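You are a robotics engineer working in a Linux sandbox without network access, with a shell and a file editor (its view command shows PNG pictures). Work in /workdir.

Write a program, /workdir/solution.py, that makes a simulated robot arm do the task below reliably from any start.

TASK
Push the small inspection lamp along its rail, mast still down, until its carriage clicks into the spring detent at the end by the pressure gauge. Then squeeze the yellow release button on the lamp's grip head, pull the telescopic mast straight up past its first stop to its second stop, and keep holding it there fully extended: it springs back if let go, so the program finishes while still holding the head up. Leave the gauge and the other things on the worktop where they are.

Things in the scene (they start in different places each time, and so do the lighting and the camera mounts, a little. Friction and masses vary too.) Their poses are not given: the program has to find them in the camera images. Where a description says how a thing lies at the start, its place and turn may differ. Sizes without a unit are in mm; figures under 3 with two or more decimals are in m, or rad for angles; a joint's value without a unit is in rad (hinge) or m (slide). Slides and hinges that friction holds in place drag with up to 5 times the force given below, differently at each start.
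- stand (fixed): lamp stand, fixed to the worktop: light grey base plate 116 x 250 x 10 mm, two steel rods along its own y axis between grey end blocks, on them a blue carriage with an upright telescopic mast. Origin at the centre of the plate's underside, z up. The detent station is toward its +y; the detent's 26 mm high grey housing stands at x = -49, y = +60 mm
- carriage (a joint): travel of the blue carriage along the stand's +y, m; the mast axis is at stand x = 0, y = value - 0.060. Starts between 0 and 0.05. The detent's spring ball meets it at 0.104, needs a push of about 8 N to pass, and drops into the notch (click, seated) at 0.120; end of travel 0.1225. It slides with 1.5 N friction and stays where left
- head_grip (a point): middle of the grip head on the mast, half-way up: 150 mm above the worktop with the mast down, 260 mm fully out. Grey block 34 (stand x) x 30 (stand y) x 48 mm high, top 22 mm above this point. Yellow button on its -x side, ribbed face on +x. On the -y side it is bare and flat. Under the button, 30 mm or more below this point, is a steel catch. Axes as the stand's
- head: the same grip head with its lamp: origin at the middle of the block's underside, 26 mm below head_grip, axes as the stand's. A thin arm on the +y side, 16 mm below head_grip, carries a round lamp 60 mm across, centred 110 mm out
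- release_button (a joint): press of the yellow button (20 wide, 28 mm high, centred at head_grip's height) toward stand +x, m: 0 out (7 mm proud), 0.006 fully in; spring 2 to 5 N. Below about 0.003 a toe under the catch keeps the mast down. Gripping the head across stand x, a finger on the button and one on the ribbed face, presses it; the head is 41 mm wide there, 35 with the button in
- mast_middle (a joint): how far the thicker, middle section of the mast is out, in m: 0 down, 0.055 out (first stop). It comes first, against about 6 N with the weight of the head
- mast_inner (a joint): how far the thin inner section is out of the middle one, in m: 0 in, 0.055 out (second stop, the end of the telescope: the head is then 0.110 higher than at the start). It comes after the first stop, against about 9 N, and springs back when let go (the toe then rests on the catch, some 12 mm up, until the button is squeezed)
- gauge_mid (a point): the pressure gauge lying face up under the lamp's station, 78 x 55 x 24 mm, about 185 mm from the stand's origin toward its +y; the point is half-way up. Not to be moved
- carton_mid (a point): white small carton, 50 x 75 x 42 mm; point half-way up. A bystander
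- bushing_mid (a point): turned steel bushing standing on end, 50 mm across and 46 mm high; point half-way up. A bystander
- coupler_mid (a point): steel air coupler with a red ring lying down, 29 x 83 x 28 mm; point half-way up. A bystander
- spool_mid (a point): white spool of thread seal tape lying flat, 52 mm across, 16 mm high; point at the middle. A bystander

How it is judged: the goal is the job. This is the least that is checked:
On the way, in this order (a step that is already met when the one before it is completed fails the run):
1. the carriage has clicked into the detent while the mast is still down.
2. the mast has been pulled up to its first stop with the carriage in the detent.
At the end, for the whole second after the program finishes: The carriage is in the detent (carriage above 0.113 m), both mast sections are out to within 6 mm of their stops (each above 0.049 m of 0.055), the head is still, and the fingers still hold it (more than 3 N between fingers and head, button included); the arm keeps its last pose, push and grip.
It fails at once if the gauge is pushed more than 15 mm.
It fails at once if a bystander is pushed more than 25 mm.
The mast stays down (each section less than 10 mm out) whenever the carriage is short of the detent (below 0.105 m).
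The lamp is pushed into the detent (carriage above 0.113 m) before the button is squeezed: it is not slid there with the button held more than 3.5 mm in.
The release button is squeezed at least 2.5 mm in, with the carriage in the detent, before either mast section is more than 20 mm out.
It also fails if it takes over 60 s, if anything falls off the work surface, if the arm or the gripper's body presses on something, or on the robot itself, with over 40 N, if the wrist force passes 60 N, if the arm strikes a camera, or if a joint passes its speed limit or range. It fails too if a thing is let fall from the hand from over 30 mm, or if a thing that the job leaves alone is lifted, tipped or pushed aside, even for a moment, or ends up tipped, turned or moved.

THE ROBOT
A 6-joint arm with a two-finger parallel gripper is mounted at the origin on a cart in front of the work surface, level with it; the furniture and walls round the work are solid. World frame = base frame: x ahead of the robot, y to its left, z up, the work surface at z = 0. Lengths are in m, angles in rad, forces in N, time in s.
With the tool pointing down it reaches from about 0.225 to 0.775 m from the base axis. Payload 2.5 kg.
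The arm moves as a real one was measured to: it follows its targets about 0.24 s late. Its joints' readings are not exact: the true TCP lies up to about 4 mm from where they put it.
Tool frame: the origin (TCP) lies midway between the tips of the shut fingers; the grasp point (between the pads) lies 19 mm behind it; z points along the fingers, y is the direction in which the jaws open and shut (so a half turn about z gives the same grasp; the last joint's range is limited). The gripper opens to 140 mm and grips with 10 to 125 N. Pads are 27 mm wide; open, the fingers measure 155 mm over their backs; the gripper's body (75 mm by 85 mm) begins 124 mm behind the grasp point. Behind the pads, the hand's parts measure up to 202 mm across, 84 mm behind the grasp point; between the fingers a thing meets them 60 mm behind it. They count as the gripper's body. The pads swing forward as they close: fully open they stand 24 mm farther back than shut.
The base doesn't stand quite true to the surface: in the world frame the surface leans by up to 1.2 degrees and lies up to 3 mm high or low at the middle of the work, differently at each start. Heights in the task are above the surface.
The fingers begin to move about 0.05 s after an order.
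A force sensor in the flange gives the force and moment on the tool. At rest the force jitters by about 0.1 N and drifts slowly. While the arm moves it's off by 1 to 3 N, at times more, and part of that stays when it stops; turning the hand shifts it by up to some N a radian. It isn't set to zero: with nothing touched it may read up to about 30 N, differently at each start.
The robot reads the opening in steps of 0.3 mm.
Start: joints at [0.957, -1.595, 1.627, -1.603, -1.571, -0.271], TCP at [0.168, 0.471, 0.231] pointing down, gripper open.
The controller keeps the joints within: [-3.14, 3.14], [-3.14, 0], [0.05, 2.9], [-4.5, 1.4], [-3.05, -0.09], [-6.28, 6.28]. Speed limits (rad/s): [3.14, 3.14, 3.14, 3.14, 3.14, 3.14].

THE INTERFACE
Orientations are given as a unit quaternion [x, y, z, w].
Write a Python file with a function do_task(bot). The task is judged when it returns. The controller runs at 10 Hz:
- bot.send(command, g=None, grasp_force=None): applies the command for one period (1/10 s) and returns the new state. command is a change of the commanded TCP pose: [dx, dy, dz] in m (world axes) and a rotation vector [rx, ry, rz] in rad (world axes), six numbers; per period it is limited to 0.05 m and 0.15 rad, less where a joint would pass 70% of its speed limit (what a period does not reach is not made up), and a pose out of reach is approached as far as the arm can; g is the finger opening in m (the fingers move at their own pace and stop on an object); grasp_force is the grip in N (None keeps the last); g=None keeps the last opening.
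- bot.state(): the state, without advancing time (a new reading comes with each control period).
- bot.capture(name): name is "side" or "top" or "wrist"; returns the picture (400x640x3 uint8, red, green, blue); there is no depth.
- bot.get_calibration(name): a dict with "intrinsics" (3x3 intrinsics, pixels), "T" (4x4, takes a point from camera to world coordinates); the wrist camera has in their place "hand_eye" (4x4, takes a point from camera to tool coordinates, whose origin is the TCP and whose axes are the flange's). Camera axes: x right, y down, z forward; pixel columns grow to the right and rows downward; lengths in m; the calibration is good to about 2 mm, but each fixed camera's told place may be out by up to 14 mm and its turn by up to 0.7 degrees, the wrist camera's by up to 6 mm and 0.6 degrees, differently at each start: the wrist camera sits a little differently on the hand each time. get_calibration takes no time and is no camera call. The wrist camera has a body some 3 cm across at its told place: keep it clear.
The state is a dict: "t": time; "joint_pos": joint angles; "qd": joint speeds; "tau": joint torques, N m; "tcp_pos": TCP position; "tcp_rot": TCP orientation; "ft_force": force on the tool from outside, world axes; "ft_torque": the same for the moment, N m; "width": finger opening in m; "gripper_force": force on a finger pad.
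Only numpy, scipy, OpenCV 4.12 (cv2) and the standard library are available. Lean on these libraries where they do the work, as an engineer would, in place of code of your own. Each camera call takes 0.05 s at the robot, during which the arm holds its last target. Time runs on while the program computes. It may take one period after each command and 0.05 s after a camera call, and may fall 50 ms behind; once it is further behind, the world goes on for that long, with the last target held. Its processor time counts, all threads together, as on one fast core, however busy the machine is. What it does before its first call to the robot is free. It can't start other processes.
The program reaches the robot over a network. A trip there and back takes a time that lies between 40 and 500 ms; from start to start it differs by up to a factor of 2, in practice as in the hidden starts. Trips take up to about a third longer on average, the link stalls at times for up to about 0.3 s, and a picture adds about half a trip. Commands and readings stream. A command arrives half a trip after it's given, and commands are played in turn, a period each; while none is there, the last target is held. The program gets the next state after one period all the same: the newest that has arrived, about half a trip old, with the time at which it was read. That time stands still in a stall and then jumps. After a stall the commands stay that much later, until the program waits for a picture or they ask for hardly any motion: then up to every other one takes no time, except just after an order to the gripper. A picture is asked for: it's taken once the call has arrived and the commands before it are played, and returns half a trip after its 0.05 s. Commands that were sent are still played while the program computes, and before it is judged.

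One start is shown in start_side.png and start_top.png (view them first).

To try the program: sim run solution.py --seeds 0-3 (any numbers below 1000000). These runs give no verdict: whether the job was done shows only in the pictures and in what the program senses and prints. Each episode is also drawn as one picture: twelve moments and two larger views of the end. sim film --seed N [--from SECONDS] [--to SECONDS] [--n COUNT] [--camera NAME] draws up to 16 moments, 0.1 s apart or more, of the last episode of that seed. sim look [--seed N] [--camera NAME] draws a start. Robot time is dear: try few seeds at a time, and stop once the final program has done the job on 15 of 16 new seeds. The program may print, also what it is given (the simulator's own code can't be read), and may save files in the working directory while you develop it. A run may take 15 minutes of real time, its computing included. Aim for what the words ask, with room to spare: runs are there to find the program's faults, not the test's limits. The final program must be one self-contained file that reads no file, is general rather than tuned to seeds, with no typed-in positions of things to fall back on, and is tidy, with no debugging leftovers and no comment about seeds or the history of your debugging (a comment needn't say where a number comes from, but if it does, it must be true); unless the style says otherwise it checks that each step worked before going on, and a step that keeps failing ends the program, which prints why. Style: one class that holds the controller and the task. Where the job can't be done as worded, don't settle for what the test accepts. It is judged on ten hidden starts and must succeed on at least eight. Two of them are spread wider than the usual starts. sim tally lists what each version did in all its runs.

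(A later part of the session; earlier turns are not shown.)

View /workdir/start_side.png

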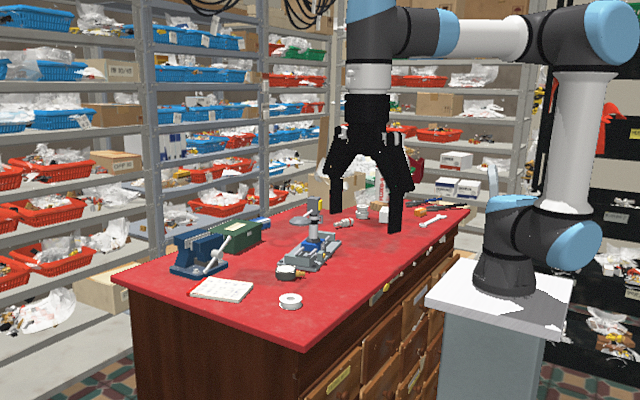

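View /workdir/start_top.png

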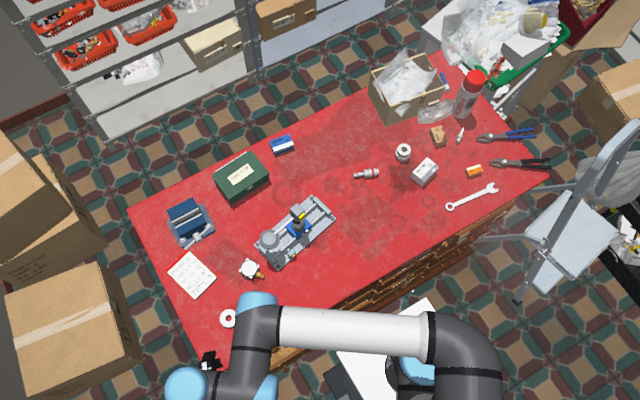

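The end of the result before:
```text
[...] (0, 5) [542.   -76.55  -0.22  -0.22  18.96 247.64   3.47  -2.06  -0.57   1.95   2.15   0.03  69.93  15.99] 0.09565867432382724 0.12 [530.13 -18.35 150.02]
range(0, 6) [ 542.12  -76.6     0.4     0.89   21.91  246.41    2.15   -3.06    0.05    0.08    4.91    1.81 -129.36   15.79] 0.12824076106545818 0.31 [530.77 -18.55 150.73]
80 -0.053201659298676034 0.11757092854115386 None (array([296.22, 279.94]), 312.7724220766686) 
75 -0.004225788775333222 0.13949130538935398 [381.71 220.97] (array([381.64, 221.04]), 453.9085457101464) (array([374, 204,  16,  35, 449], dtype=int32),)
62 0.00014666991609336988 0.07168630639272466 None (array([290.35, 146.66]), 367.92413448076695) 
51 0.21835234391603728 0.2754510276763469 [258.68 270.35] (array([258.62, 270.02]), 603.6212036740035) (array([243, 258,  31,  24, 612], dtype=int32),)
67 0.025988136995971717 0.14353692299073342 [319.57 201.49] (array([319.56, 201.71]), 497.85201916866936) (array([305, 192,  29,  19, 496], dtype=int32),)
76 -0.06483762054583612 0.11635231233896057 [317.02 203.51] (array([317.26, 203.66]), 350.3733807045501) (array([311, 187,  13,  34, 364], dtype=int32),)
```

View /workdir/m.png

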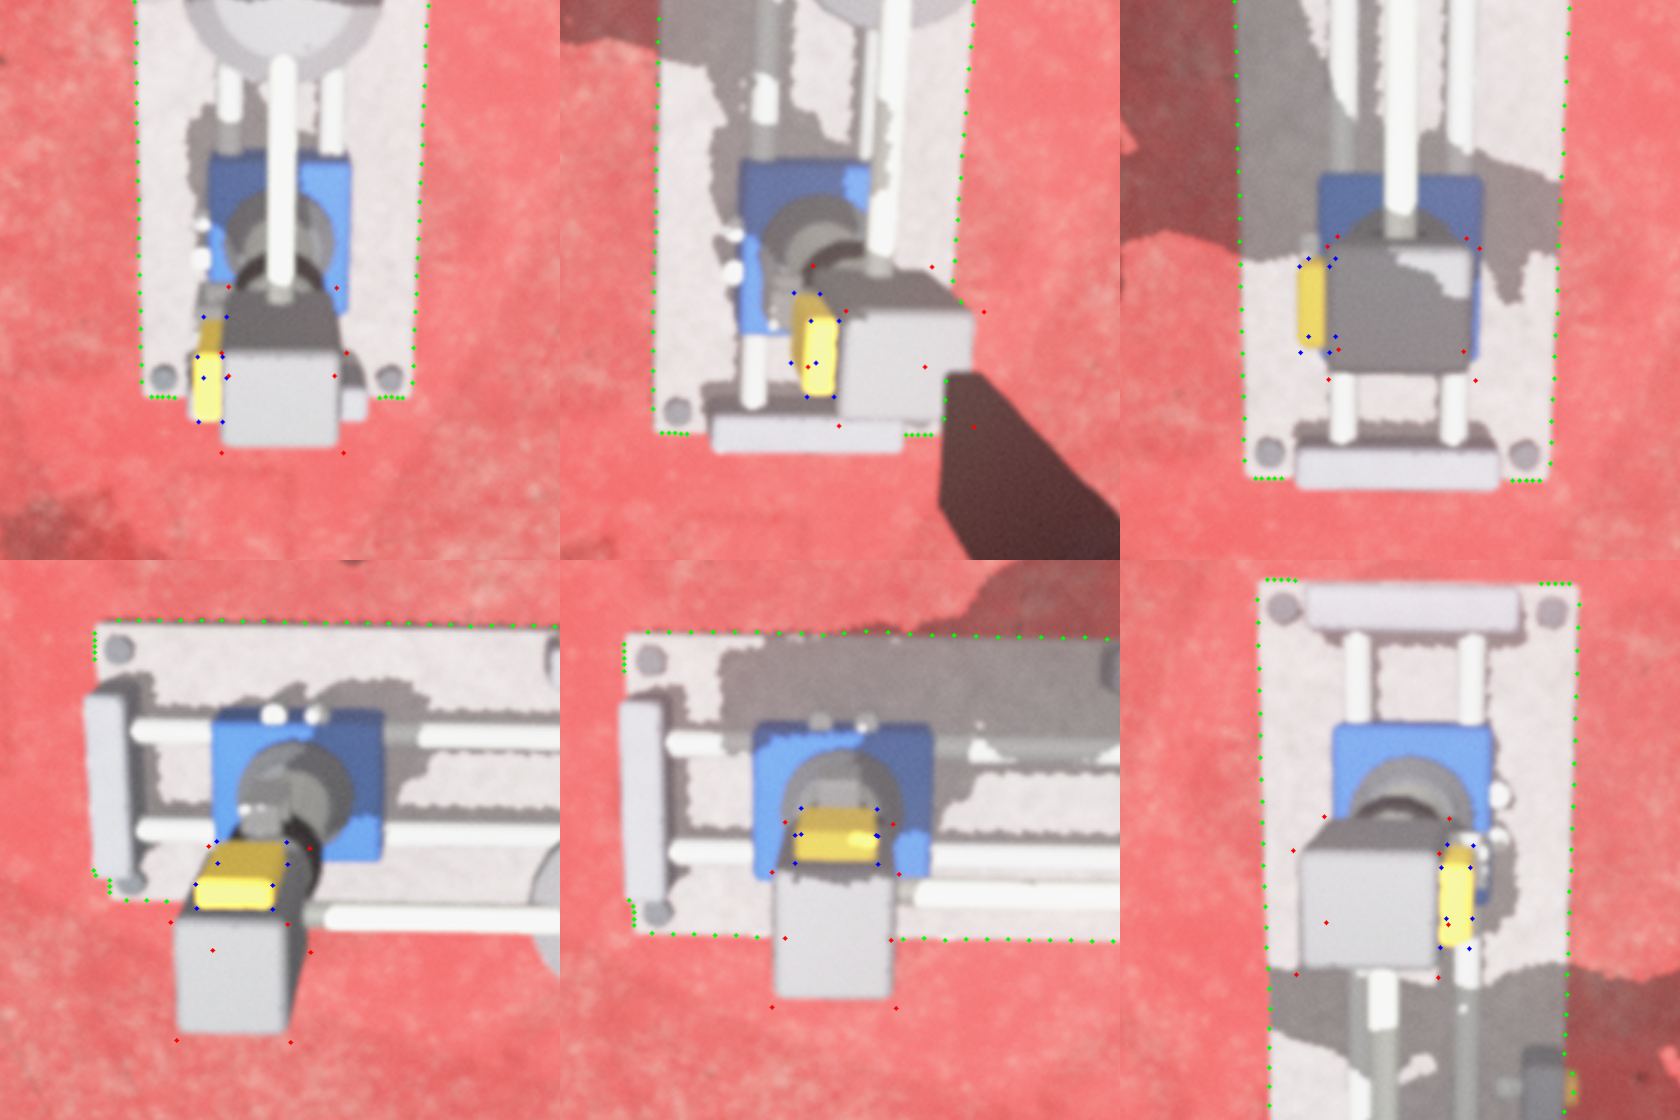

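```bash
cd /workdir; cat coarse.py vis.py > p2.py; cat >> p2.py <<'E'
import pickle
Ro=Rotation
def do_task(bot):
    np.set_printoptions(precision=2,suppress=True,linewidth=200)
    c=bot.get_calibration("top"); top=bot.capture("top")
    m,x,y,yaw=coarse(top,c['intrinsics'],c['T'])
    s=bot.state(); cur=[s['tcp_pos'].copy(),Ro.from_quat(s['tcp_rot'])]
    v=V(bot.get_calibration("wrist"),x,y,yaw)
    log=[];tag=['']
    def send(d=np.zeros(3),w=np.zeros(3),**k):
        cur[0]=cur[0]+d;cur[1]=Ro.from_rotvec(w)*cur[1]
        s=bot.send(np.r_[d,w],**k);log.append((tag[0],cur[0].copy(),s));return s
    def wait(n,**k):
        for i in range(n): s=send(**k)
        return s
    def go(p,a=90,**kw):
        S=v.stand(v.m);p=(S@np.r_[p,1])[:3];R=Ro.from_matrix(S[:3,:3])*Ro.from_euler('z',a,degrees=True)*Ro.from_quat([1,0,0,0])
        d=p-cur[0]; w=(R*cur[1].inv()).as_rotvec()
        n=int(max(np.linalg.norm(d)/0.02,np.linalg.norm(w)/0.08))+3
        for k in np.diff((1-np.cos(np.linspace(0,np.pi,n+1)))/2): send(d*k,w*k,**kw)
        return wait(7)
    def look():
        im=bot.capture("wrist");s=send();v.views.append((im,pose(Ro.from_quat(s['tcp_rot']),s['tcp_pos'])))
    go((-.06,-.03,.24),180);look();v.fit((30,10))
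    go((-.06,-.06,.22));look();v.fit();print(v.m*1000);q=v.m[13]
    S=v.stand(v.m);R=S[:3,:3]
    y0=q-.06-.015-.0135
    go((0,y0-.015,.22),g=0.);s=go((0,y0-.015,.14));f0=s['ft_force'];tag[0]='push'
    F=lambda s:(s['ft_force']-f0)@R
    Y=lambda:((cur[0]-S[:3,3])@R)
    while Y()[1]+.0885<.125:
        qq=Y()[1]+.0885
        s=send(R[:,1]*(.0004 if qq>.098 else .001 if qq<q+.005 else .002))
        if np.linalg.norm(F(s))>22:break
    wait(8);tag[0]='back'
    go(Y()+[0,-.012,0]);go(Y()+[0,0,.08]);go((-.05,.0,.22),g=.08);look()
    go((-.0005,.06,.22));s=go((-.0005,.06,.133));f0=s['ft_force'];tag[0]='grip'
    wait(15,g=0.,grasp_force=15);wait(8,g=0.,grasp_force=50);tag[0]='lift'
    while Y()[2]<.133+.116:
        s=send(R[:,2]*(.002 if Y()[2]<.133+.1 else .0004))
        if np.linalg.norm(F(s))>28:break
    wait(10)
    pickle.dump(dict(log=log,S=S,views=v.views,m=v.m,cal=bot.get_calibration("wrist"),c=(x,y,yaw)),open("d/p2.pk","wb"))
E
sim run p2.py --seeds 2; cat > t2.py <<'E'
import pickle,numpy as np
np.set_printoptions(precision=1,suppress=True,linewidth=200,floatmode='fixed')
D=pickle.load(open('d/p2.pk','rb'));S=D['S'];R=S[:3,:3];last=''
for tag,c,s in D['log']:
    if tag!=last and tag in('push','grip'):f0=s['ft_force']
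    last=tag
    if tag in('push','grip','lift'):print(tag,'%.2f'%s['t'],((c-S[:3,3])@R+[0,.0885,0])*1e3,((s['tcp_pos']-S[:3,3])@R+[0,.0885,0])*1e3,(s['ft_force']-f0)@R,'%.1f %.1f'%(s['width']*1e3,s['gripper_force']))
E
python t2.py
```

```text
seed 2: ran (43.76 s, 0.42 s of it while the program computed)
  peaks (forces smoothed over 0.04 s; joint_speed as a share of its limit): {'wrist_N': 40.01, 'joint_speed': 0.47}
  printed:
    [ 626.39  -32.72   -0.51    9.57    1.75   70.73   -1.39   -4.35   -0.89   -1.4    -2.53   -0.14 -190.45   29.33]
seed 2 drawn, picture: /workdir/pics/film_3_2.png
1 run
push 10.92 [ -0.0  15.3 140.0] [  0.0  14.3 140.2] [0.0 0.0 0.0] 0.0 0.0
push 11.02 [ -0.0  16.3 140.0] [  0.0  14.3 140.1] [-0.1 -0.1 -0.1] 0.0 0.0
push 11.12 [  0.0  17.3 140.0] [  0.0  14.4 140.0] [-0.1  0.2  0.0] 0.0 0.0
push 11.21 [  0.0  18.3 140.0] [ -0.0  14.9 140.0] [ 0.0 -0.2  0.4] 0.0 0.0
push 11.31 [  0.0  19.3 140.0] [ -0.0  15.6 140.0] [-0.2  0.1  0.8] 0.0 0.0
push 11.42 [  0.0  20.3 140.0] [ -0.0  16.5 140.0] [-0.0  0.4  0.4] 0.0 0.0
push 11.52 [  0.0  21.3 140.0] [ -0.0  17.5 140.0] [ 0.0 -0.0 -0.4] 0.0 0.0
push 11.60 [  0.0  22.3 140.0] [ -0.0  18.3 140.0] [-0.6  0.6 -0.4] 0.0 0.0
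push 11.71 [  0.0  23.3 140.0] [ -0.0  19.4 140.0] [ 0.0 -0.2  0.0] 0.0 0.0
push 11.81 [  0.0  24.3 140.0] [ -0.0  20.4 140.0] [ 0.6 -0.1  0.3] 0.0 0.0
push 11.91 [  0.0  25.3 140.0] [  0.0  21.4 140.0] [0.2 0.5 0.1] 0.0 0.0
push 12.02 [  0.0  26.3 140.0] [  0.0  22.4 140.0] [ 0.2  0.2 -0.1] 0.0 0.0
push 12.10 [  0.0  27.3 140.0] [  0.0  23.3 140.0] [ 0.2  0.2 -0.5] 0.0 0.0
push 12.22 [  0.0  28.3 140.0] [  0.0  24.4 140.0] [0.3 0.1 0.1] 0.0 0.0
push 12.31 [  0.0  29.3 140.0] [ -0.0  25.4 140.0] [ 0.4  0.1 -0.5] 0.0 0.0
push 12.41 [  0.0  30.3 140.0] [  0.0  26.4 140.0] [-0.3  0.3 -0.3] 0.0 0.0
push 12.51 [  0.0  31.3 140.0] [  0.0  27.3 140.0] [ 0.1 -0.1 -0.2] 0.0 0.0
push 12.62 [  0.0  32.3 140.0] [ -0.0  28.4 140.0] [-0.3  0.1 -0.2] 0.0 0.0
push 12.71 [  0.0  33.3 140.0] [  0.0  29.4 140.0] [-0.4 -0.2  0.5] 0.0 0.0
push 12.82 [  0.0  34.3 140.0] [ -0.0  30.1 140.0] [-0.6 -2.4 -0.3] 0.0 1.3
push 12.91 [  0.0  35.3 140.0] [ -0.0  31.0 140.0] [-0.2 -2.4 -0.5] 0.0 1.3
push 13.02 [  0.0  37.3 140.0] [ -0.0  32.0 140.0] [-0.3 -2.4 -0.5] 0.0 1.3
push 13.11 [  0.0  39.3 140.0] [ -0.0  33.0 140.0] [ 0.2 -2.7 -0.1] 0.0 1.3
push 13.21 [  0.0  41.3 140.0] [ -0.0  34.0 140.0] [-0.6 -2.4 -0.3] 0.0 1.3
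push 13.31 [  0.0  43.3 140.0] [ -0.0  35.5 140.1] [-0.5 -1.9 -0.1] 0.0 1.3
push 13.41 [  0.0  45.3 140.0] [ -0.0  37.2 140.1] [-0.6 -2.8 -0.3] 0.0 1.3
push 13.51 [  0.0  47.3 140.0] [ -0.0  39.1 140.1] [-1.0 -1.9  0.4] 0.0 1.3
push 13.61 [  0.0  49.3 140.0] [ -0.0  41.0 140.1] [-0.6 -2.2 -0.3] 0.0 1.3
push 13.71 [  0.0  51.3 140.0] [ -0.0  43.0 140.1] [-1.0 -2.4 -0.2] 0.0 1.3
push 13.82 [  0.0  53.3 140.0] [ -0.0  45.1 140.1] [-0.3 -2.6  0.4] 0.0 1.3
push 13.91 [  0.0  55.3 140.0] [ -0.0  47.0 140.1] [-0.7 -2.3  0.1] 0.0 1.3
push 14.01 [ -0.0  57.3 140.0] [ -0.0  49.0 140.1] [-1.7 -2.6 -0.2] 0.0 1.3
push 14.10 [ -0.0  59.3 140.0] [ -0.1  50.8 140.1] [-0.6 -2.2  0.7] 0.0 1.3
push 14.21 [ -0.0  61.3 140.0] [ -0.1  53.0 140.1] [-1.1 -2.0  0.5] 0.0 1.3
push 14.32 [ -0.0  63.3 140.0] [ -0.1  55.1 140.1] [-1.0 -1.0  1.1] 0.0 1.3
push 14.42 [ -0.0  65.3 140.0] [ -0.1  57.1 140.1] [-0.8 -2.0  0.8] 0.0 1.3
push 14.51 [ -0.0  67.3 140.0] [ -0.1  58.9 140.1] [-1.3 -2.3  0.6] 0.0 1.3
push 14.61 [ -0.0  69.3 140.0] [ -0.1  61.0 140.1] [-1.0 -1.6  1.4] 0.0 1.3
push 14.72 [ -0.0  71.3 140.0] [ -0.1  63.1 140.1] [-0.9 -2.3  0.4] 0.0 1.3
push 14.82 [ -0.0  73.3 140.0] [ -0.1  65.1 140.1] [-2.4 -2.5  1.0] 0.0 1.3
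push 14.90 [ -0.0  75.3 140.0] [ -0.1  66.8 140.1] [-1.7 -2.1  1.3] 0.0 1.3
push 15.01 [ -0.0  77.3 140.0] [ -0.1  68.9 140.2] [-2.3 -1.7  1.8] 0.0 1.3
push 15.11 [ -0.0  79.3 140.0] [ -0.1  70.9 140.1] [-3.0 -1.7  1.4] 0.0 1.3
push 15.22 [ -0.0  81.3 140.0] [ -0.1  73.1 140.1] [-2.2 -2.0  1.4] 0.0 1.3
push 15.31 [ -0.0  83.3 140.0] [ -0.1  74.9 140.2] [-1.7 -1.7  1.6] 0.0 1.3
push 15.42 [ -0.0  85.3 140.0] [ -0.1  77.1 140.1] [-1.5 -2.1  1.9] 0.0 1.3
push 15.52 [ -0.0  87.3 140.0] [ -0.1  79.1 140.1] [-2.5 -1.8  2.3] 0.0 1.3
push 15.62 [ -0.0  89.3 140.0] [ -0.1  81.1 140.1] [-2.3 -2.0  1.8] 0.0 1.3
push 15.70 [ -0.0  91.3 140.0] [ -0.1  82.8 140.1] [-2.1 -2.6  2.1] 0.0 1.3
push 15.81 [ -0.0  93.3 140.0] [ -0.1  84.9 140.1] [-2.2 -1.6  0.8] 0.0 1.3
push 15.91 [ -0.0  95.3 140.0] [ -0.1  87.0 140.1] [-2.2 -1.3  1.9] 0.0 1.3
push 16.02 [ -0.0  97.3 140.0] [ -0.1  89.1 140.1] [-2.5 -2.9  2.9] 0.0 1.3
push 16.12 [ -0.0  99.3 140.0] [ -0.1  91.1 140.1] [-2.4 -2.1  1.9] 0.0 1.3
push 16.22 [ -0.0  99.7 140.0] [ -0.1  93.1 140.1] [-1.9 -3.0  1.8] 0.0 1.3
push 16.31 [ -0.0 100.1 140.0] [ -0.1  95.0 140.1] [-2.0 -1.9  1.8] 0.0 1.3
push 16.42 [ -0.0 100.5 140.0] [ -0.1  97.0 140.1] [-1.9 -1.9  1.4] 0.0 1.2
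push 16.51 [ -0.0 100.9 140.0] [ -0.1  98.1 140.1] [-1.8 -2.2  1.6] 0.0 1.2
push 16.62 [ -0.0 101.3 140.0] [ -0.1  99.0 140.1] [-3.0 -1.6  1.3] 0.0 1.2
push 16.71 [ -0.0 101.7 140.0] [ -0.1  99.6 140.1] [-2.1 -2.2  1.2] 0.0 1.2
push 16.79 [ -0.0 102.1 140.0] [ -0.1 100.0 140.1] [-2.2 -2.7  1.0] 0.0 1.2
push 16.79 [ -0.0 102.5 140.0] [ -0.1 100.0 140.1] [-2.2 -2.7  1.0] 0.0 1.2
push 17.02 [ -0.0 102.9 140.0] [ -0.1 101.0 140.1] [-2.0 -2.4  1.1] 0.0 1.2
push 17.12 [ -0.0 103.3 140.0] [ -0.1 101.3 140.1] [-2.2 -2.0  1.2] 0.0 1.2
push 17.19 [ -0.0 103.7 140.0] [ -0.1 101.6 140.1] [-2.6 -2.3  1.1] 0.0 1.2
push 17.32 [ -0.0 104.1 140.0] [ -0.2 102.1 140.1] [-2.6 -2.1  1.2] 0.0 1.2
push 17.42 [ -0.0 104.5 140.0] [ -0.1 102.5 140.1] [-2.5 -2.1  1.1] 0.0 1.2
push 17.51 [ -0.0 104.9 140.0] [ -0.1 102.9 140.1] [-2.1 -2.3  0.8] 0.0 1.2
push 17.62 [ -0.0 105.3 140.0] [ -0.1 103.3 140.1] [-2.3 -2.4  1.3] 0.0 1.2
push 17.72 [ -0.0 105.7 140.0] [ -0.1 103.7 140.1] [-2.3 -2.3  1.3] 0.0 1.2
push 17.82 [ -0.0 106.1 140.0] [ -0.1 104.1 140.1] [-2.0 -2.3  1.0] 0.0 1.2
push 17.92 [ -0.0 106.5 140.0] [ -0.1 104.5 140.1] [-2.5 -2.7  1.4] 0.0 1.3
push 18.00 [ -0.0 106.9 140.0] [ -0.1 104.8 140.1] [-2.1 -3.1  1.3] 0.0 1.7
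push 18.12 [ -0.0 107.3 140.0] [ -0.1 105.1 140.1] [-2.0 -4.2  1.5] 0.0 2.3
push 18.22 [ -0.0 107.7 140.0] [ -0.1 105.3 140.1] [-2.1 -4.9  1.8] 0.0 2.8
push 18.32 [ -0.0 108.1 140.0] [ -0.2 105.6 140.2] [-1.7 -5.7  1.6] 0.0 3.2
push 18.42 [ -0.0 108.5 140.0] [ -0.1 105.8 140.2] [-2.6 -7.2  1.6] 0.0 3.8
push 18.52 [ -0.0 108.9 140.0] [ -0.2 106.0 140.2] [-2.5 -7.6  1.4] 0.0 4.4
push 18.61 [ -0.0 109.3 140.0] [ -0.2 106.2 140.2] [-2.6 -9.0  1.2] 0.0 4.9
push 18.72 [ -0.0 109.7 140.0] [ -0.2 106.4 140.2] [ -2.3 -10.4   1.1] 0.0 5.6
push 18.82 [ -0.0 110.1 140.0] [ -0.2 106.7 140.2] [ -2.1 -11.4   1.2] 0.0 6.2
push 18.92 [ -0.0 110.5 140.0] [ -0.2 106.9 140.2] [ -2.5 -12.4   1.2] 0.0 6.8
push 18.97 [ -0.0 110.9 140.0] [ -0.2 107.0 140.2] [ -2.2 -12.7   0.9] 0.0 7.1
push 18.97 [ -0.0 111.3 140.0] [ -0.2 107.0 140.2] [ -2.2 -12.7   0.9] 0.0 7.1
push 19.22 [ -0.0 111.7 140.0] [ -0.2 107.5 140.3] [ -2.5 -16.3   0.4] 0.0 8.6
push 19.31 [ -0.0 112.1 140.0] [ -0.2 107.6 140.3] [ -2.3 -17.2   0.7] 0.0 9.2
push 19.41 [ -0.0 112.5 140.0] [ -0.2 107.8 140.3] [ -2.4 -18.9   0.2] 0.0 9.8
push 19.50 [ -0.0 112.9 140.0] [ -0.2 108.5 140.3] [ -1.9 -16.1   0.4] 0.0 8.5
push 19.62 [ -0.0 113.3 140.0] [ -0.2 109.0 140.3] [ -3.3 -16.4   0.8] 0.0 8.6
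push 19.72 [ -0.0 113.7 140.0] [ -0.2 109.5 140.3] [ -2.1 -12.7   1.0] 0.0 6.2
push 19.81 [ -0.0 114.1 140.0] [ -0.2 111.0 140.2] [-2.4 -6.7  1.2] 0.0 3.8
push 19.92 [ -0.0 114.5 140.0] [ -0.1 111.8 140.2] [-2.4 -6.6  1.2] 0.0 3.6
push 20.02 [ -0.0 114.9 140.0] [ -0.1 112.3 140.2] [-2.4 -4.6  1.2] 0.0 2.5
push 20.12 [ -0.0 115.3 140.0] [ -0.1 113.3 140.1] [-1.8 -1.5  0.7] 0.0 0.9
push 20.21 [ -0.0 115.7 140.0] [ -0.1 113.9 140.0] [-1.7 -0.7  0.1] 0.0 0.6
push 20.32 [ -0.0 116.1 140.0] [ -0.1 114.4 140.0] [-1.3 -0.2 -0.2] 0.0 0.4
push 20.42 [ -0.0 116.5 140.0] [ -0.0 114.8 140.0] [-1.0 -0.2 -0.6] 0.0 0.2
push 20.52 [ -0.0 116.9 140.0] [  0.0 115.3 140.0] [-0.5 -0.1 -0.5] 0.0 0.0
push 20.62 [ -0.0 117.3 140.0] [ -0.0 115.7 140.0] [-0.1  0.3 -0.8] 0.0 0.0
push 20.72 [ -0.0 117.7 140.0] [  0.0 116.1 140.0] [-0.0  0.4 -0.6] 0.0 0.0
push 20.82 [ -0.0 118.1 140.0] [ -0.0 116.5 140.0] [-0.4  0.5 -0.4] 0.0 0.0
push 20.91 [ -0.0 118.5 140.0] [  0.0 116.9 140.0] [-0.5  0.2 -0.2] 0.0 0.0
push 21.02 [ -0.0 118.9 140.0] [  0.0 117.3 140.0] [ 0.1  1.0 -0.2] 0.0 0.0
push 21.11 [ -0.0 119.3 140.0] [  0.0 117.7 140.0] [-0.0  1.2 -0.5] 0.0 0.0
push 21.22 [ -0.0 119.7 140.0] [ -0.0 118.1 140.0] [-0.4  1.2 -0.2] 0.0 0.0
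push 21.32 [ -0.0 120.1 140.0] [  0.0 118.5 140.0] [-0.2  0.6 -0.3] 0.0 0.1
push 21.40 [ -0.0 120.5 140.0] [  0.0 118.8 140.0] [-0.1 -0.5 -0.7] 0.0 0.5
push 21.51 [ -0.0 120.9 140.0] [  0.0 119.1 140.0] [-0.3 -1.4 -0.5] 0.0 1.0
push 21.62 [ -0.0 121.3 140.0] [  0.0 119.4 140.0] [-0.1 -1.8 -0.3] 0.0 1.2
push 21.71 [ -0.0 121.7 140.0] [ -0.0 119.7 140.0] [ 0.1 -1.9 -0.0] 0.0 1.2
push 21.82 [ -0.0 122.1 140.0] [ -0.0 120.2 140.0] [ 0.1 -2.0 -0.2] 0.0 1.2
push 21.92 [ -0.0 122.5 140.0] [ -0.0 120.5 140.0] [ 0.2 -3.1 -0.2] 0.0 1.3
push 22.02 [ -0.0 122.9 140.0] [ -0.0 120.8 140.0] [-0.0 -4.5 -0.4] 0.0 1.8
push 22.12 [ -0.0 123.3 140.0] [  0.0 121.1 140.1] [ 0.2 -4.6 -0.2] 0.0 2.2
push 22.21 [ -0.0 123.7 140.0] [ -0.0 121.3 140.1] [ 0.0 -5.1 -0.1] 0.0 2.7
push 22.31 [ -0.0 124.1 140.0] [ -0.0 121.6 140.1] [ 0.1 -6.2 -0.1] 0.0 3.3
push 22.42 [ -0.0 124.5 140.0] [ -0.0 121.8 140.1] [-0.0 -7.9 -0.3] 0.0 3.9
push 22.52 [ -0.0 124.9 140.0] [ -0.0 122.0 140.1] [-0.3 -9.3 -0.6] 0.0 4.5
push 22.62 [ -0.0 125.3 140.0] [  0.0 122.3 140.1] [-0.4 -9.9 -0.8] 0.0 4.7
push 22.70 [ -0.0 125.3 140.0] [  0.0 122.5 140.1] [ -0.5 -10.5  -0.2] 0.0 5.1
push 22.81 [ -0.0 125.3 140.0] [ -0.0 122.8 140.1] [ -0.4 -11.5  -0.5] 0.0 5.7
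push 22.92 [ -0.0 125.3 140.0] [ -0.0 123.0 140.2] [ -0.5 -12.3  -0.2] 0.0 6.3
push 23.02 [ -0.0 125.3 140.0] [  0.0 123.1 140.2] [ -0.3 -12.8  -0.1] 0.0 6.6
push 23.11 [ -0.0 125.3 140.0] [ -0.0 123.1 140.2] [ -0.7 -13.8  -0.2] 0.0 6.7
push 23.22 [ -0.0 125.3 140.0] [ -0.0 123.2 140.2] [ -0.5 -13.2  -0.1] 0.0 6.8
push 23.32 [ -0.0 125.3 140.0] [ -0.0 123.2 140.2] [ -0.5 -13.5   0.0] 0.0 6.8
push 23.41 [ -0.0 125.3 140.0] [  0.0 123.2 140.2] [ -0.5 -13.2  -0.2] 0.0 6.8
grip 30.17 [ -0.5 148.5 133.0] [ -0.5 148.5 133.1] [0.0 0.0 0.0] 80.1 0.0
grip 30.27 [ -0.5 148.5 133.0] [ -0.5 148.5 133.1] [-0.0 -0.3 -0.3] 72.2 0.0
grip 30.37 [ -0.5 148.5 133.0] [ -0.5 148.5 133.0] [-0.1  0.3  1.3] 49.3 0.9
grip 30.48 [ -0.5 148.5 133.0] [ -1.0 148.4 133.2] [-7.3 -1.2  5.9] 34.2 17.8
grip 30.57 [ -0.5 148.5 133.0] [ -1.0 148.3 133.2] [-6.9 -1.0  5.8] 34.2 17.8
grip 30.63 [ -0.5 148.5 133.0] [ -1.0 148.3 133.2] [-7.6 -0.7  5.5] 34.2 17.8
grip 30.63 [ -0.5 148.5 133.0] [ -1.0 148.3 133.2] [-7.6 -0.7  5.5] 34.2 17.8
grip 30.63 [ -0.5 148.5 133.0] [ -1.0 148.3 133.2] [-7.6 -0.7  5.5] 34.2 17.8
grip 30.97 [ -0.5 148.5 133.0] [ -1.0 148.3 133.2] [-7.3 -1.1  5.5] 34.2 17.8
grip 31.07 [ -0.5 148.5 133.0] [ -1.0 148.3 133.2] [-7.0 -1.0  5.6] 34.2 17.8
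grip 31.18 [ -0.5 148.5 133.0] [ -1.0 148.3 133.2] [-7.4 -0.7  5.8] 34.2 17.8
grip 31.26 [ -0.5 148.5 133.0] [ -1.0 148.3 133.2] [-7.1 -1.0  5.7] 34.2 17.8
grip 31.38 [ -0.5 148.5 133.0] [ -1.0 148.3 133.2] [-7.0 -0.9  6.0] 34.2 17.8
grip 31.48 [ -0.5 148.5 133.0] [ -1.0 148.3 133.2] [-7.1 -0.8  5.6] 34.2 17.8
grip 31.57 [ -0.5 148.5 133.0] [ -1.0 148.3 133.2] [-7.0 -1.1  5.6] 34.2 17.8
grip 31.68 [ -0.5 148.5 133.0] [ -1.0 148.3 133.2] [-7.1 -0.7  6.1] 34.2 17.8
grip 31.77 [ -0.5 148.5 133.0] [ -0.9 148.3 133.4] [-7.0 -0.6  8.0] 32.8 55.4
grip 31.87 [ -0.5 148.5 133.0] [ -1.0 148.3 133.4] [-6.8 -0.4  8.1] 32.8 55.4
grip 31.98 [ -0.5 148.5 133.0] [ -1.0 148.3 133.4] [-6.7 -0.7  7.9] 32.8 55.4
grip 32.08 [ -0.5 148.5 133.0] [ -1.0 148.3 133.4] [-6.8 -0.5  8.1] 32.8 55.4
grip 32.17 [ -0.5 148.5 133.0] [ -1.0 148.3 133.4] [-7.1 -0.5  8.1] 32.8 55.4
grip 32.27 [ -0.5 148.5 133.0] [ -1.0 148.3 133.4] [-6.8 -0.5  7.8] 32.8 55.4
grip 32.38 [ -0.5 148.5 133.0] [ -1.0 148.3 133.4] [-7.0 -0.4  7.9] 32.8 55.4
lift 32.48 [ -0.5 148.5 135.0] [ -1.0 148.3 133.4] [-6.7 -0.4  8.2] 32.8 55.4
lift 32.58 [ -0.5 148.5 137.0] [ -1.0 148.3 133.4] [-6.9 -0.5  8.1] 32.8 55.4
lift 32.67 [ -0.5 148.5 139.0] [ -1.1 148.3 133.5] [-5.7 -0.5  3.4] 32.8 54.9
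lift 32.77 [ -0.5 148.5 141.0] [ -1.2 148.4 133.8] [-3.3 -1.1 -6.1] 32.8 54.0
lift 32.88 [ -0.5 148.5 143.0] [ -1.3 148.4 135.0] [-2.8 -1.4 -5.9] 32.8 53.9
lift 32.98 [ -0.5 148.5 145.0] [ -1.3 148.3 136.8] [-3.4 -1.1 -6.0] 32.8 53.9
lift 33.08 [ -0.5 148.5 147.0] [ -1.3 148.3 138.7] [-2.6 -1.7 -5.7] 32.8 53.9
lift 33.17 [ -0.5 148.5 149.0] [ -1.3 148.3 140.4] [-3.6 -1.4 -6.5] 32.8 53.9
lift 33.27 [ -0.5 148.5 151.0] [ -1.3 148.3 142.4] [-3.2 -2.3 -6.0] 32.8 53.9
lift 33.38 [ -0.5 148.5 153.0] [ -1.3 148.3 144.6] [-3.5 -1.9 -6.7] 32.8 53.9
lift 33.47 [ -0.5 148.5 155.0] [ -1.3 148.3 146.4] [-2.9 -1.7 -6.4] 32.8 53.9
lift 33.57 [ -0.5 148.5 157.0] [ -1.3 148.3 148.4] [-3.8 -1.5 -6.3] 32.8 53.9
lift 33.67 [ -0.5 148.5 159.0] [ -1.3 148.3 150.6] [-3.1 -2.7 -6.6] 32.8 53.9
lift 33.77 [ -0.5 148.5 161.0] [ -1.3 148.3 152.6] [-2.8 -1.8 -5.5] 32.8 53.9
lift 33.88 [ -0.5 148.5 163.0] [ -1.3 148.3 154.6] [-3.6 -2.1 -6.4] 32.8 53.9
lift 33.98 [ -0.5 148.5 165.0] [ -1.3 148.3 156.5] [-2.7 -3.2 -6.8] 32.8 53.9
lift 34.07 [ -0.5 148.5 167.0] [ -1.3 148.3 158.4] [-2.7 -1.7 -5.9] 32.8 53.9
lift 34.17 [ -0.5 148.5 169.0] [ -1.3 148.3 160.4] [-3.9 -2.5 -6.6] 32.8 53.9
lift 34.27 [ -0.5 148.5 171.0] [ -1.3 148.3 162.6] [-2.9 -2.2 -6.8] 32.8 53.9
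lift 34.37 [ -0.5 148.5 173.0] [ -1.3 148.3 164.4] [-3.7 -1.3 -6.4] 32.8 53.9
lift 34.47 [ -0.5 148.5 175.0] [ -1.3 148.3 166.4] [-3.0 -2.3 -6.9] 32.8 53.9
lift 34.47 [ -0.5 148.5 177.0] [ -1.3 148.3 166.4] [-3.0 -2.3 -6.9] 32.8 53.9
lift 34.67 [ -0.5 148.5 179.0] [ -1.4 148.3 170.5] [-4.0 -1.9 -6.7] 32.8 53.8
lift 34.77 [ -0.5 148.5 181.0] [ -1.3 148.2 172.5] [-4.2 -2.5 -6.6] 32.8 53.8
lift 34.88 [ -0.5 148.5 183.0] [ -1.4 148.3 174.5] [-3.8 -2.8 -6.2] 32.8 53.8
lift 34.98 [ -0.5 148.5 185.0] [ -1.4 148.3 176.5] [-4.1 -2.0 -6.3] 32.8 53.8
lift 35.08 [ -0.5 148.5 187.0] [ -1.4 148.2 178.5] [-3.8 -2.8 -6.9] 32.8 53.8
lift 35.17 [ -0.5 148.5 189.0] [ -1.4 148.2 180.5] [-4.2 -1.7 -7.1] 32.8 53.8
lift 35.27 [ -0.5 148.5 191.0] [ -1.4 148.2 182.5] [-3.3 -2.2 -6.7] 32.8 53.8
lift 35.38 [ -0.5 148.5 193.0] [ -1.4 148.2 184.5] [-3.7 -2.3 -6.9] 32.8 53.8
lift 35.48 [ -0.5 148.5 195.0] [ -1.4 148.2 186.5] [-4.4 -2.1 -6.6] 32.8 53.8
lift 35.58 [ -0.5 148.5 197.0] [ -1.4 148.2 188.5] [-4.1 -2.5 -7.1] 32.8 53.8
lift 35.67 [ -0.5 148.5 199.0] [ -1.4 148.2 190.3] [-2.6 -1.8 -9.4] 32.8 53.5
lift 35.77 [ -0.5 148.5 201.0] [ -1.4 148.2 192.3] [-2.7 -2.2 -8.5] 32.8 53.5
lift 35.88 [ -0.5 148.5 203.0] [ -1.4 148.2 194.3] [-3.3 -2.2 -9.4] 32.8 53.5
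lift 35.98 [ -0.5 148.5 205.0] [ -1.4 148.2 196.3] [-3.4 -2.1 -9.5] 32.8 53.5
lift 36.08 [ -0.5 148.5 207.0] [ -1.4 148.2 198.3] [-3.7 -2.3 -9.4] 32.8 53.5
lift 36.17 [ -0.5 148.5 209.0] [ -1.4 148.2 200.3] [-4.1 -1.8 -9.5] 32.8 53.5
lift 36.27 [ -0.5 148.5 211.0] [ -1.5 148.2 202.1] [-4.3 -2.3 -8.9] 32.8 53.5
lift 36.37 [ -0.5 148.5 213.0] [ -1.4 148.2 204.1] [-4.5 -2.0 -9.3] 32.8 53.5
lift 36.48 [ -0.5 148.5 215.0] [ -1.4 148.2 206.3] [-4.1 -2.9 -8.9] 32.8 53.5
lift 36.57 [ -0.5 148.5 217.0] [ -1.5 148.2 208.1] [-3.9 -3.1 -9.1] 32.8 53.5
lift 36.67 [ -0.5 148.5 219.0] [ -1.4 148.2 210.1] [-3.6 -3.0 -8.7] 32.8 53.5
lift 36.77 [ -0.5 148.5 221.0] [ -1.5 148.2 212.1] [-3.8 -2.2 -9.7] 32.8 53.6
lift 36.87 [ -0.5 148.5 223.0] [ -1.5 148.2 214.1] [-3.2 -2.5 -9.9] 32.8 53.6
lift 36.97 [ -0.5 148.5 225.0] [ -1.5 148.2 216.1] [-4.3 -2.0 -8.9] 32.8 53.6
lift 37.08 [ -0.5 148.5 227.0] [ -1.5 148.2 218.2] [-3.7 -2.2 -9.5] 32.8 53.6
lift 37.17 [ -0.5 148.5 229.0] [ -1.5 148.2 220.1] [-3.6 -2.1 -9.6] 32.8 53.6
lift 37.27 [ -0.5 148.5 231.0] [ -1.5 148.2 222.2] [-3.7 -1.4 -9.5] 32.8 53.6
lift 37.37 [ -0.5 148.5 233.0] [ -1.5 148.2 224.0] [-3.8 -2.1 -9.1] 32.8 53.6
lift 37.48 [ -0.5 148.5 233.4] [ -1.5 148.2 226.2] [-3.8 -2.6 -9.3] 32.8 53.6
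lift 37.58 [ -0.5 148.5 233.8] [ -1.5 148.2 228.2] [-3.4 -2.8 -8.5] 32.8 53.6
lift 37.59 [ -0.5 148.5 234.2] [ -1.5 148.2 228.6] [-3.8 -3.5 -8.7] 32.8 53.6
lift 37.59 [ -0.5 148.5 234.6] [ -1.5 148.2 228.6] [-3.8 -3.5 -8.7] 32.8 53.6
lift 37.88 [ -0.5 148.5 235.0] [ -1.5 148.2 231.9] [-4.2 -2.9 -8.8] 32.8 53.6
lift 37.98 [ -0.5 148.5 235.4] [ -1.5 148.2 232.3] [-4.3 -2.7 -8.9] 32.8 53.6
lift 38.08 [ -0.5 148.5 235.8] [ -1.5 148.2 232.7] [-3.6 -2.9 -9.3] 32.8 53.6
lift 38.17 [ -0.5 148.5 236.2] [ -1.5 148.2 233.0] [-4.4 -2.9 -9.8] 32.8 53.6
lift 38.27 [ -0.5 148.5 236.6] [ -1.5 148.2 233.5] [-4.3 -2.8 -9.5] 32.8 53.6
lift 38.37 [ -0.5 148.5 237.0] [ -1.5 148.2 233.8] [-4.3 -2.7 -9.6] 32.8 53.6
lift 38.48 [ -0.5 148.5 237.4] [ -1.5 148.2 234.2] [-4.6 -2.9 -9.5] 32.8 53.6
lift 38.58 [ -0.5 148.5 237.8] [ -1.5 148.2 234.6] [-4.2 -2.8 -9.5] 32.8 53.6
lift 38.67 [ -0.5 148.5 238.2] [ -1.5 148.2 235.0] [-4.5 -2.6 -9.4] 32.8 53.6
lift 38.77 [ -0.5 148.5 238.6] [ -1.5 148.2 235.5] [-4.1 -2.1 -9.1] 32.8 53.6
lift 38.88 [ -0.5 148.5 239.0] [ -1.5 148.2 235.8] [-3.9 -2.3 -8.9] 32.8 53.6
lift 38.98 [ -0.5 148.5 239.4] [ -1.5 148.2 236.2] [-4.0 -2.1 -9.4] 32.8 53.6
lift 39.06 [ -0.5 148.5 239.8] [ -1.5 148.2 236.6] [-4.6 -2.0 -9.5] 32.8 53.6
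lift 39.17 [ -0.5 148.5 240.2] [ -1.5 148.2 237.0] [-4.7 -2.4 -9.5] 32.8 53.6
lift 39.27 [ -0.5 148.5 240.6] [ -1.5 148.2 237.4] [-4.7 -2.4 -9.9] 32.8 53.6
lift 39.38 [ -0.5 148.5 241.0] [ -1.5 148.2 237.8] [-4.2 -3.2 -9.4] 32.8 53.6
lift 39.47 [ -0.5 148.5 241.4] [ -1.5 148.2 238.2] [ -4.5  -3.1 -10.2] 32.8 53.6
lift 39.57 [ -0.5 148.5 241.8] [ -1.5 148.2 238.6] [ -4.4  -3.1 -10.1] 32.8 53.6
lift 39.67 [ -0.5 148.5 242.2] [ -1.5 148.2 239.0] [ -4.3  -3.1 -10.0] 32.8 53.6
lift 39.77 [ -0.5 148.5 242.6] [ -1.5 148.2 239.4] [-4.3 -2.9 -9.8] 32.8 53.6
lift 39.87 [ -0.5 148.5 243.0] [ -1.5 148.2 239.8] [ -4.6  -2.5 -10.3] 32.8 53.6
lift 39.98 [ -0.5 148.5 243.4] [ -1.5 148.2 240.2] [-4.6 -2.6 -9.9] 32.8 53.6
lift 40.08 [ -0.5 148.5 243.8] [ -1.5 148.2 240.6] [-4.8 -2.5 -9.7] 32.8 53.6
lift 40.17 [ -0.5 148.5 244.2] [ -1.5 148.2 241.0] [-4.3 -3.3 -9.7] 32.8 53.6
lift 40.27 [ -0.5 148.5 244.6] [ -1.5 148.2 241.4] [-4.7 -3.1 -9.5] 32.8 53.6
lift 40.37 [ -0.5 148.5 245.0] [ -1.5 148.2 241.8] [ -4.2  -2.9 -10.2] 32.8 53.6
lift 40.48 [ -0.5 148.5 245.4] [ -1.5 148.2 242.2] [-4.2 -2.8 -9.8] 32.8 53.6
lift 40.57 [ -0.5 148.5 245.8] [ -1.5 148.2 242.6] [-4.8 -2.6 -9.7] 32.8 53.6
lift 40.67 [ -0.5 148.5 246.2] [ -1.5 148.2 243.0] [ -4.6  -2.3 -10.2] 32.8 53.6
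lift 40.77 [ -0.5 148.5 246.6] [ -1.5 148.2 243.4] [-5.0 -2.2 -9.8] 32.8 53.6
lift 40.88 [ -0.5 148.5 247.0] [ -1.5 148.2 243.8] [-4.6 -2.3 -9.7] 32.8 53.6
lift 40.97 [ -0.5 148.5 247.4] [ -1.5 148.2 244.0] [ -3.7  -2.1 -13.7] 32.8 53.1
lift 41.07 [ -0.5 148.5 247.8] [ -1.6 148.2 244.1] [ -3.2  -2.8 -16.7] 32.8 52.7
lift 41.17 [ -0.5 148.5 248.2] [ -1.6 148.2 244.3] [ -2.8  -3.2 -19.4] 32.8 52.3
lift 41.27 [ -0.5 148.5 248.6] [ -1.7 148.2 244.4] [ -1.8  -3.1 -22.7] 32.8 51.9
lift 41.38 [ -0.5 148.5 249.0] [ -1.7 148.2 244.5] [ -1.7  -3.1 -26.5] 32.8 51.4
lift 41.48 [ -0.5 148.5 249.0] [ -1.8 148.2 244.6] [ -0.8  -2.9 -29.7] 32.8 51.1
lift 41.58 [ -0.5 148.5 249.0] [ -1.8 148.2 244.7] [  0.4  -3.6 -32.9] 32.8 50.8
lift 41.67 [ -0.5 148.5 249.0] [ -1.9 148.2 244.8] [  0.5  -3.5 -36.0] 32.8 50.6
lift 41.77 [ -0.5 148.5 249.0] [ -1.9 148.2 244.9] [  0.6  -3.6 -38.7] 32.8 50.7
lift 41.87 [ -0.5 148.5 249.0] [ -1.9 148.2 244.9] [  0.8  -3.9 -39.9] 32.8 50.8
lift 41.96 [ -0.5 148.5 249.0] [ -1.9 148.2 244.9] [  0.8  -4.1 -40.5] 32.8 50.8
lift 42.07 [ -0.5 148.5 249.0] [ -1.9 148.2 244.9] [  1.4  -3.6 -40.9] 32.8 50.8
lift 42.16 [ -0.5 148.5 249.0] [ -1.9 148.2 244.9] [  1.3  -4.2 -40.9] 32.8 50.8
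lift 42.27 [ -0.5 148.5 249.0] [ -1.9 148.2 244.9] [  1.0  -3.9 -41.0] 32.8 50.8
lift 42.38 [ -0.5 148.5 249.0] [ -1.9 148.2 244.9] [  1.2  -3.7 -41.0] 32.8 50.8
```

View /workdir/pics/film_3_2.png

```bash
cd /workdir; python -c "
import pickle,cv2,numpy as np
D=pickle.load(open('d/p2.pk','rb'))
cv2.imwrite('m.png',np.hstack([v[0][...,::-1] for v in D['views']]))"
```

View /workdir/m.png

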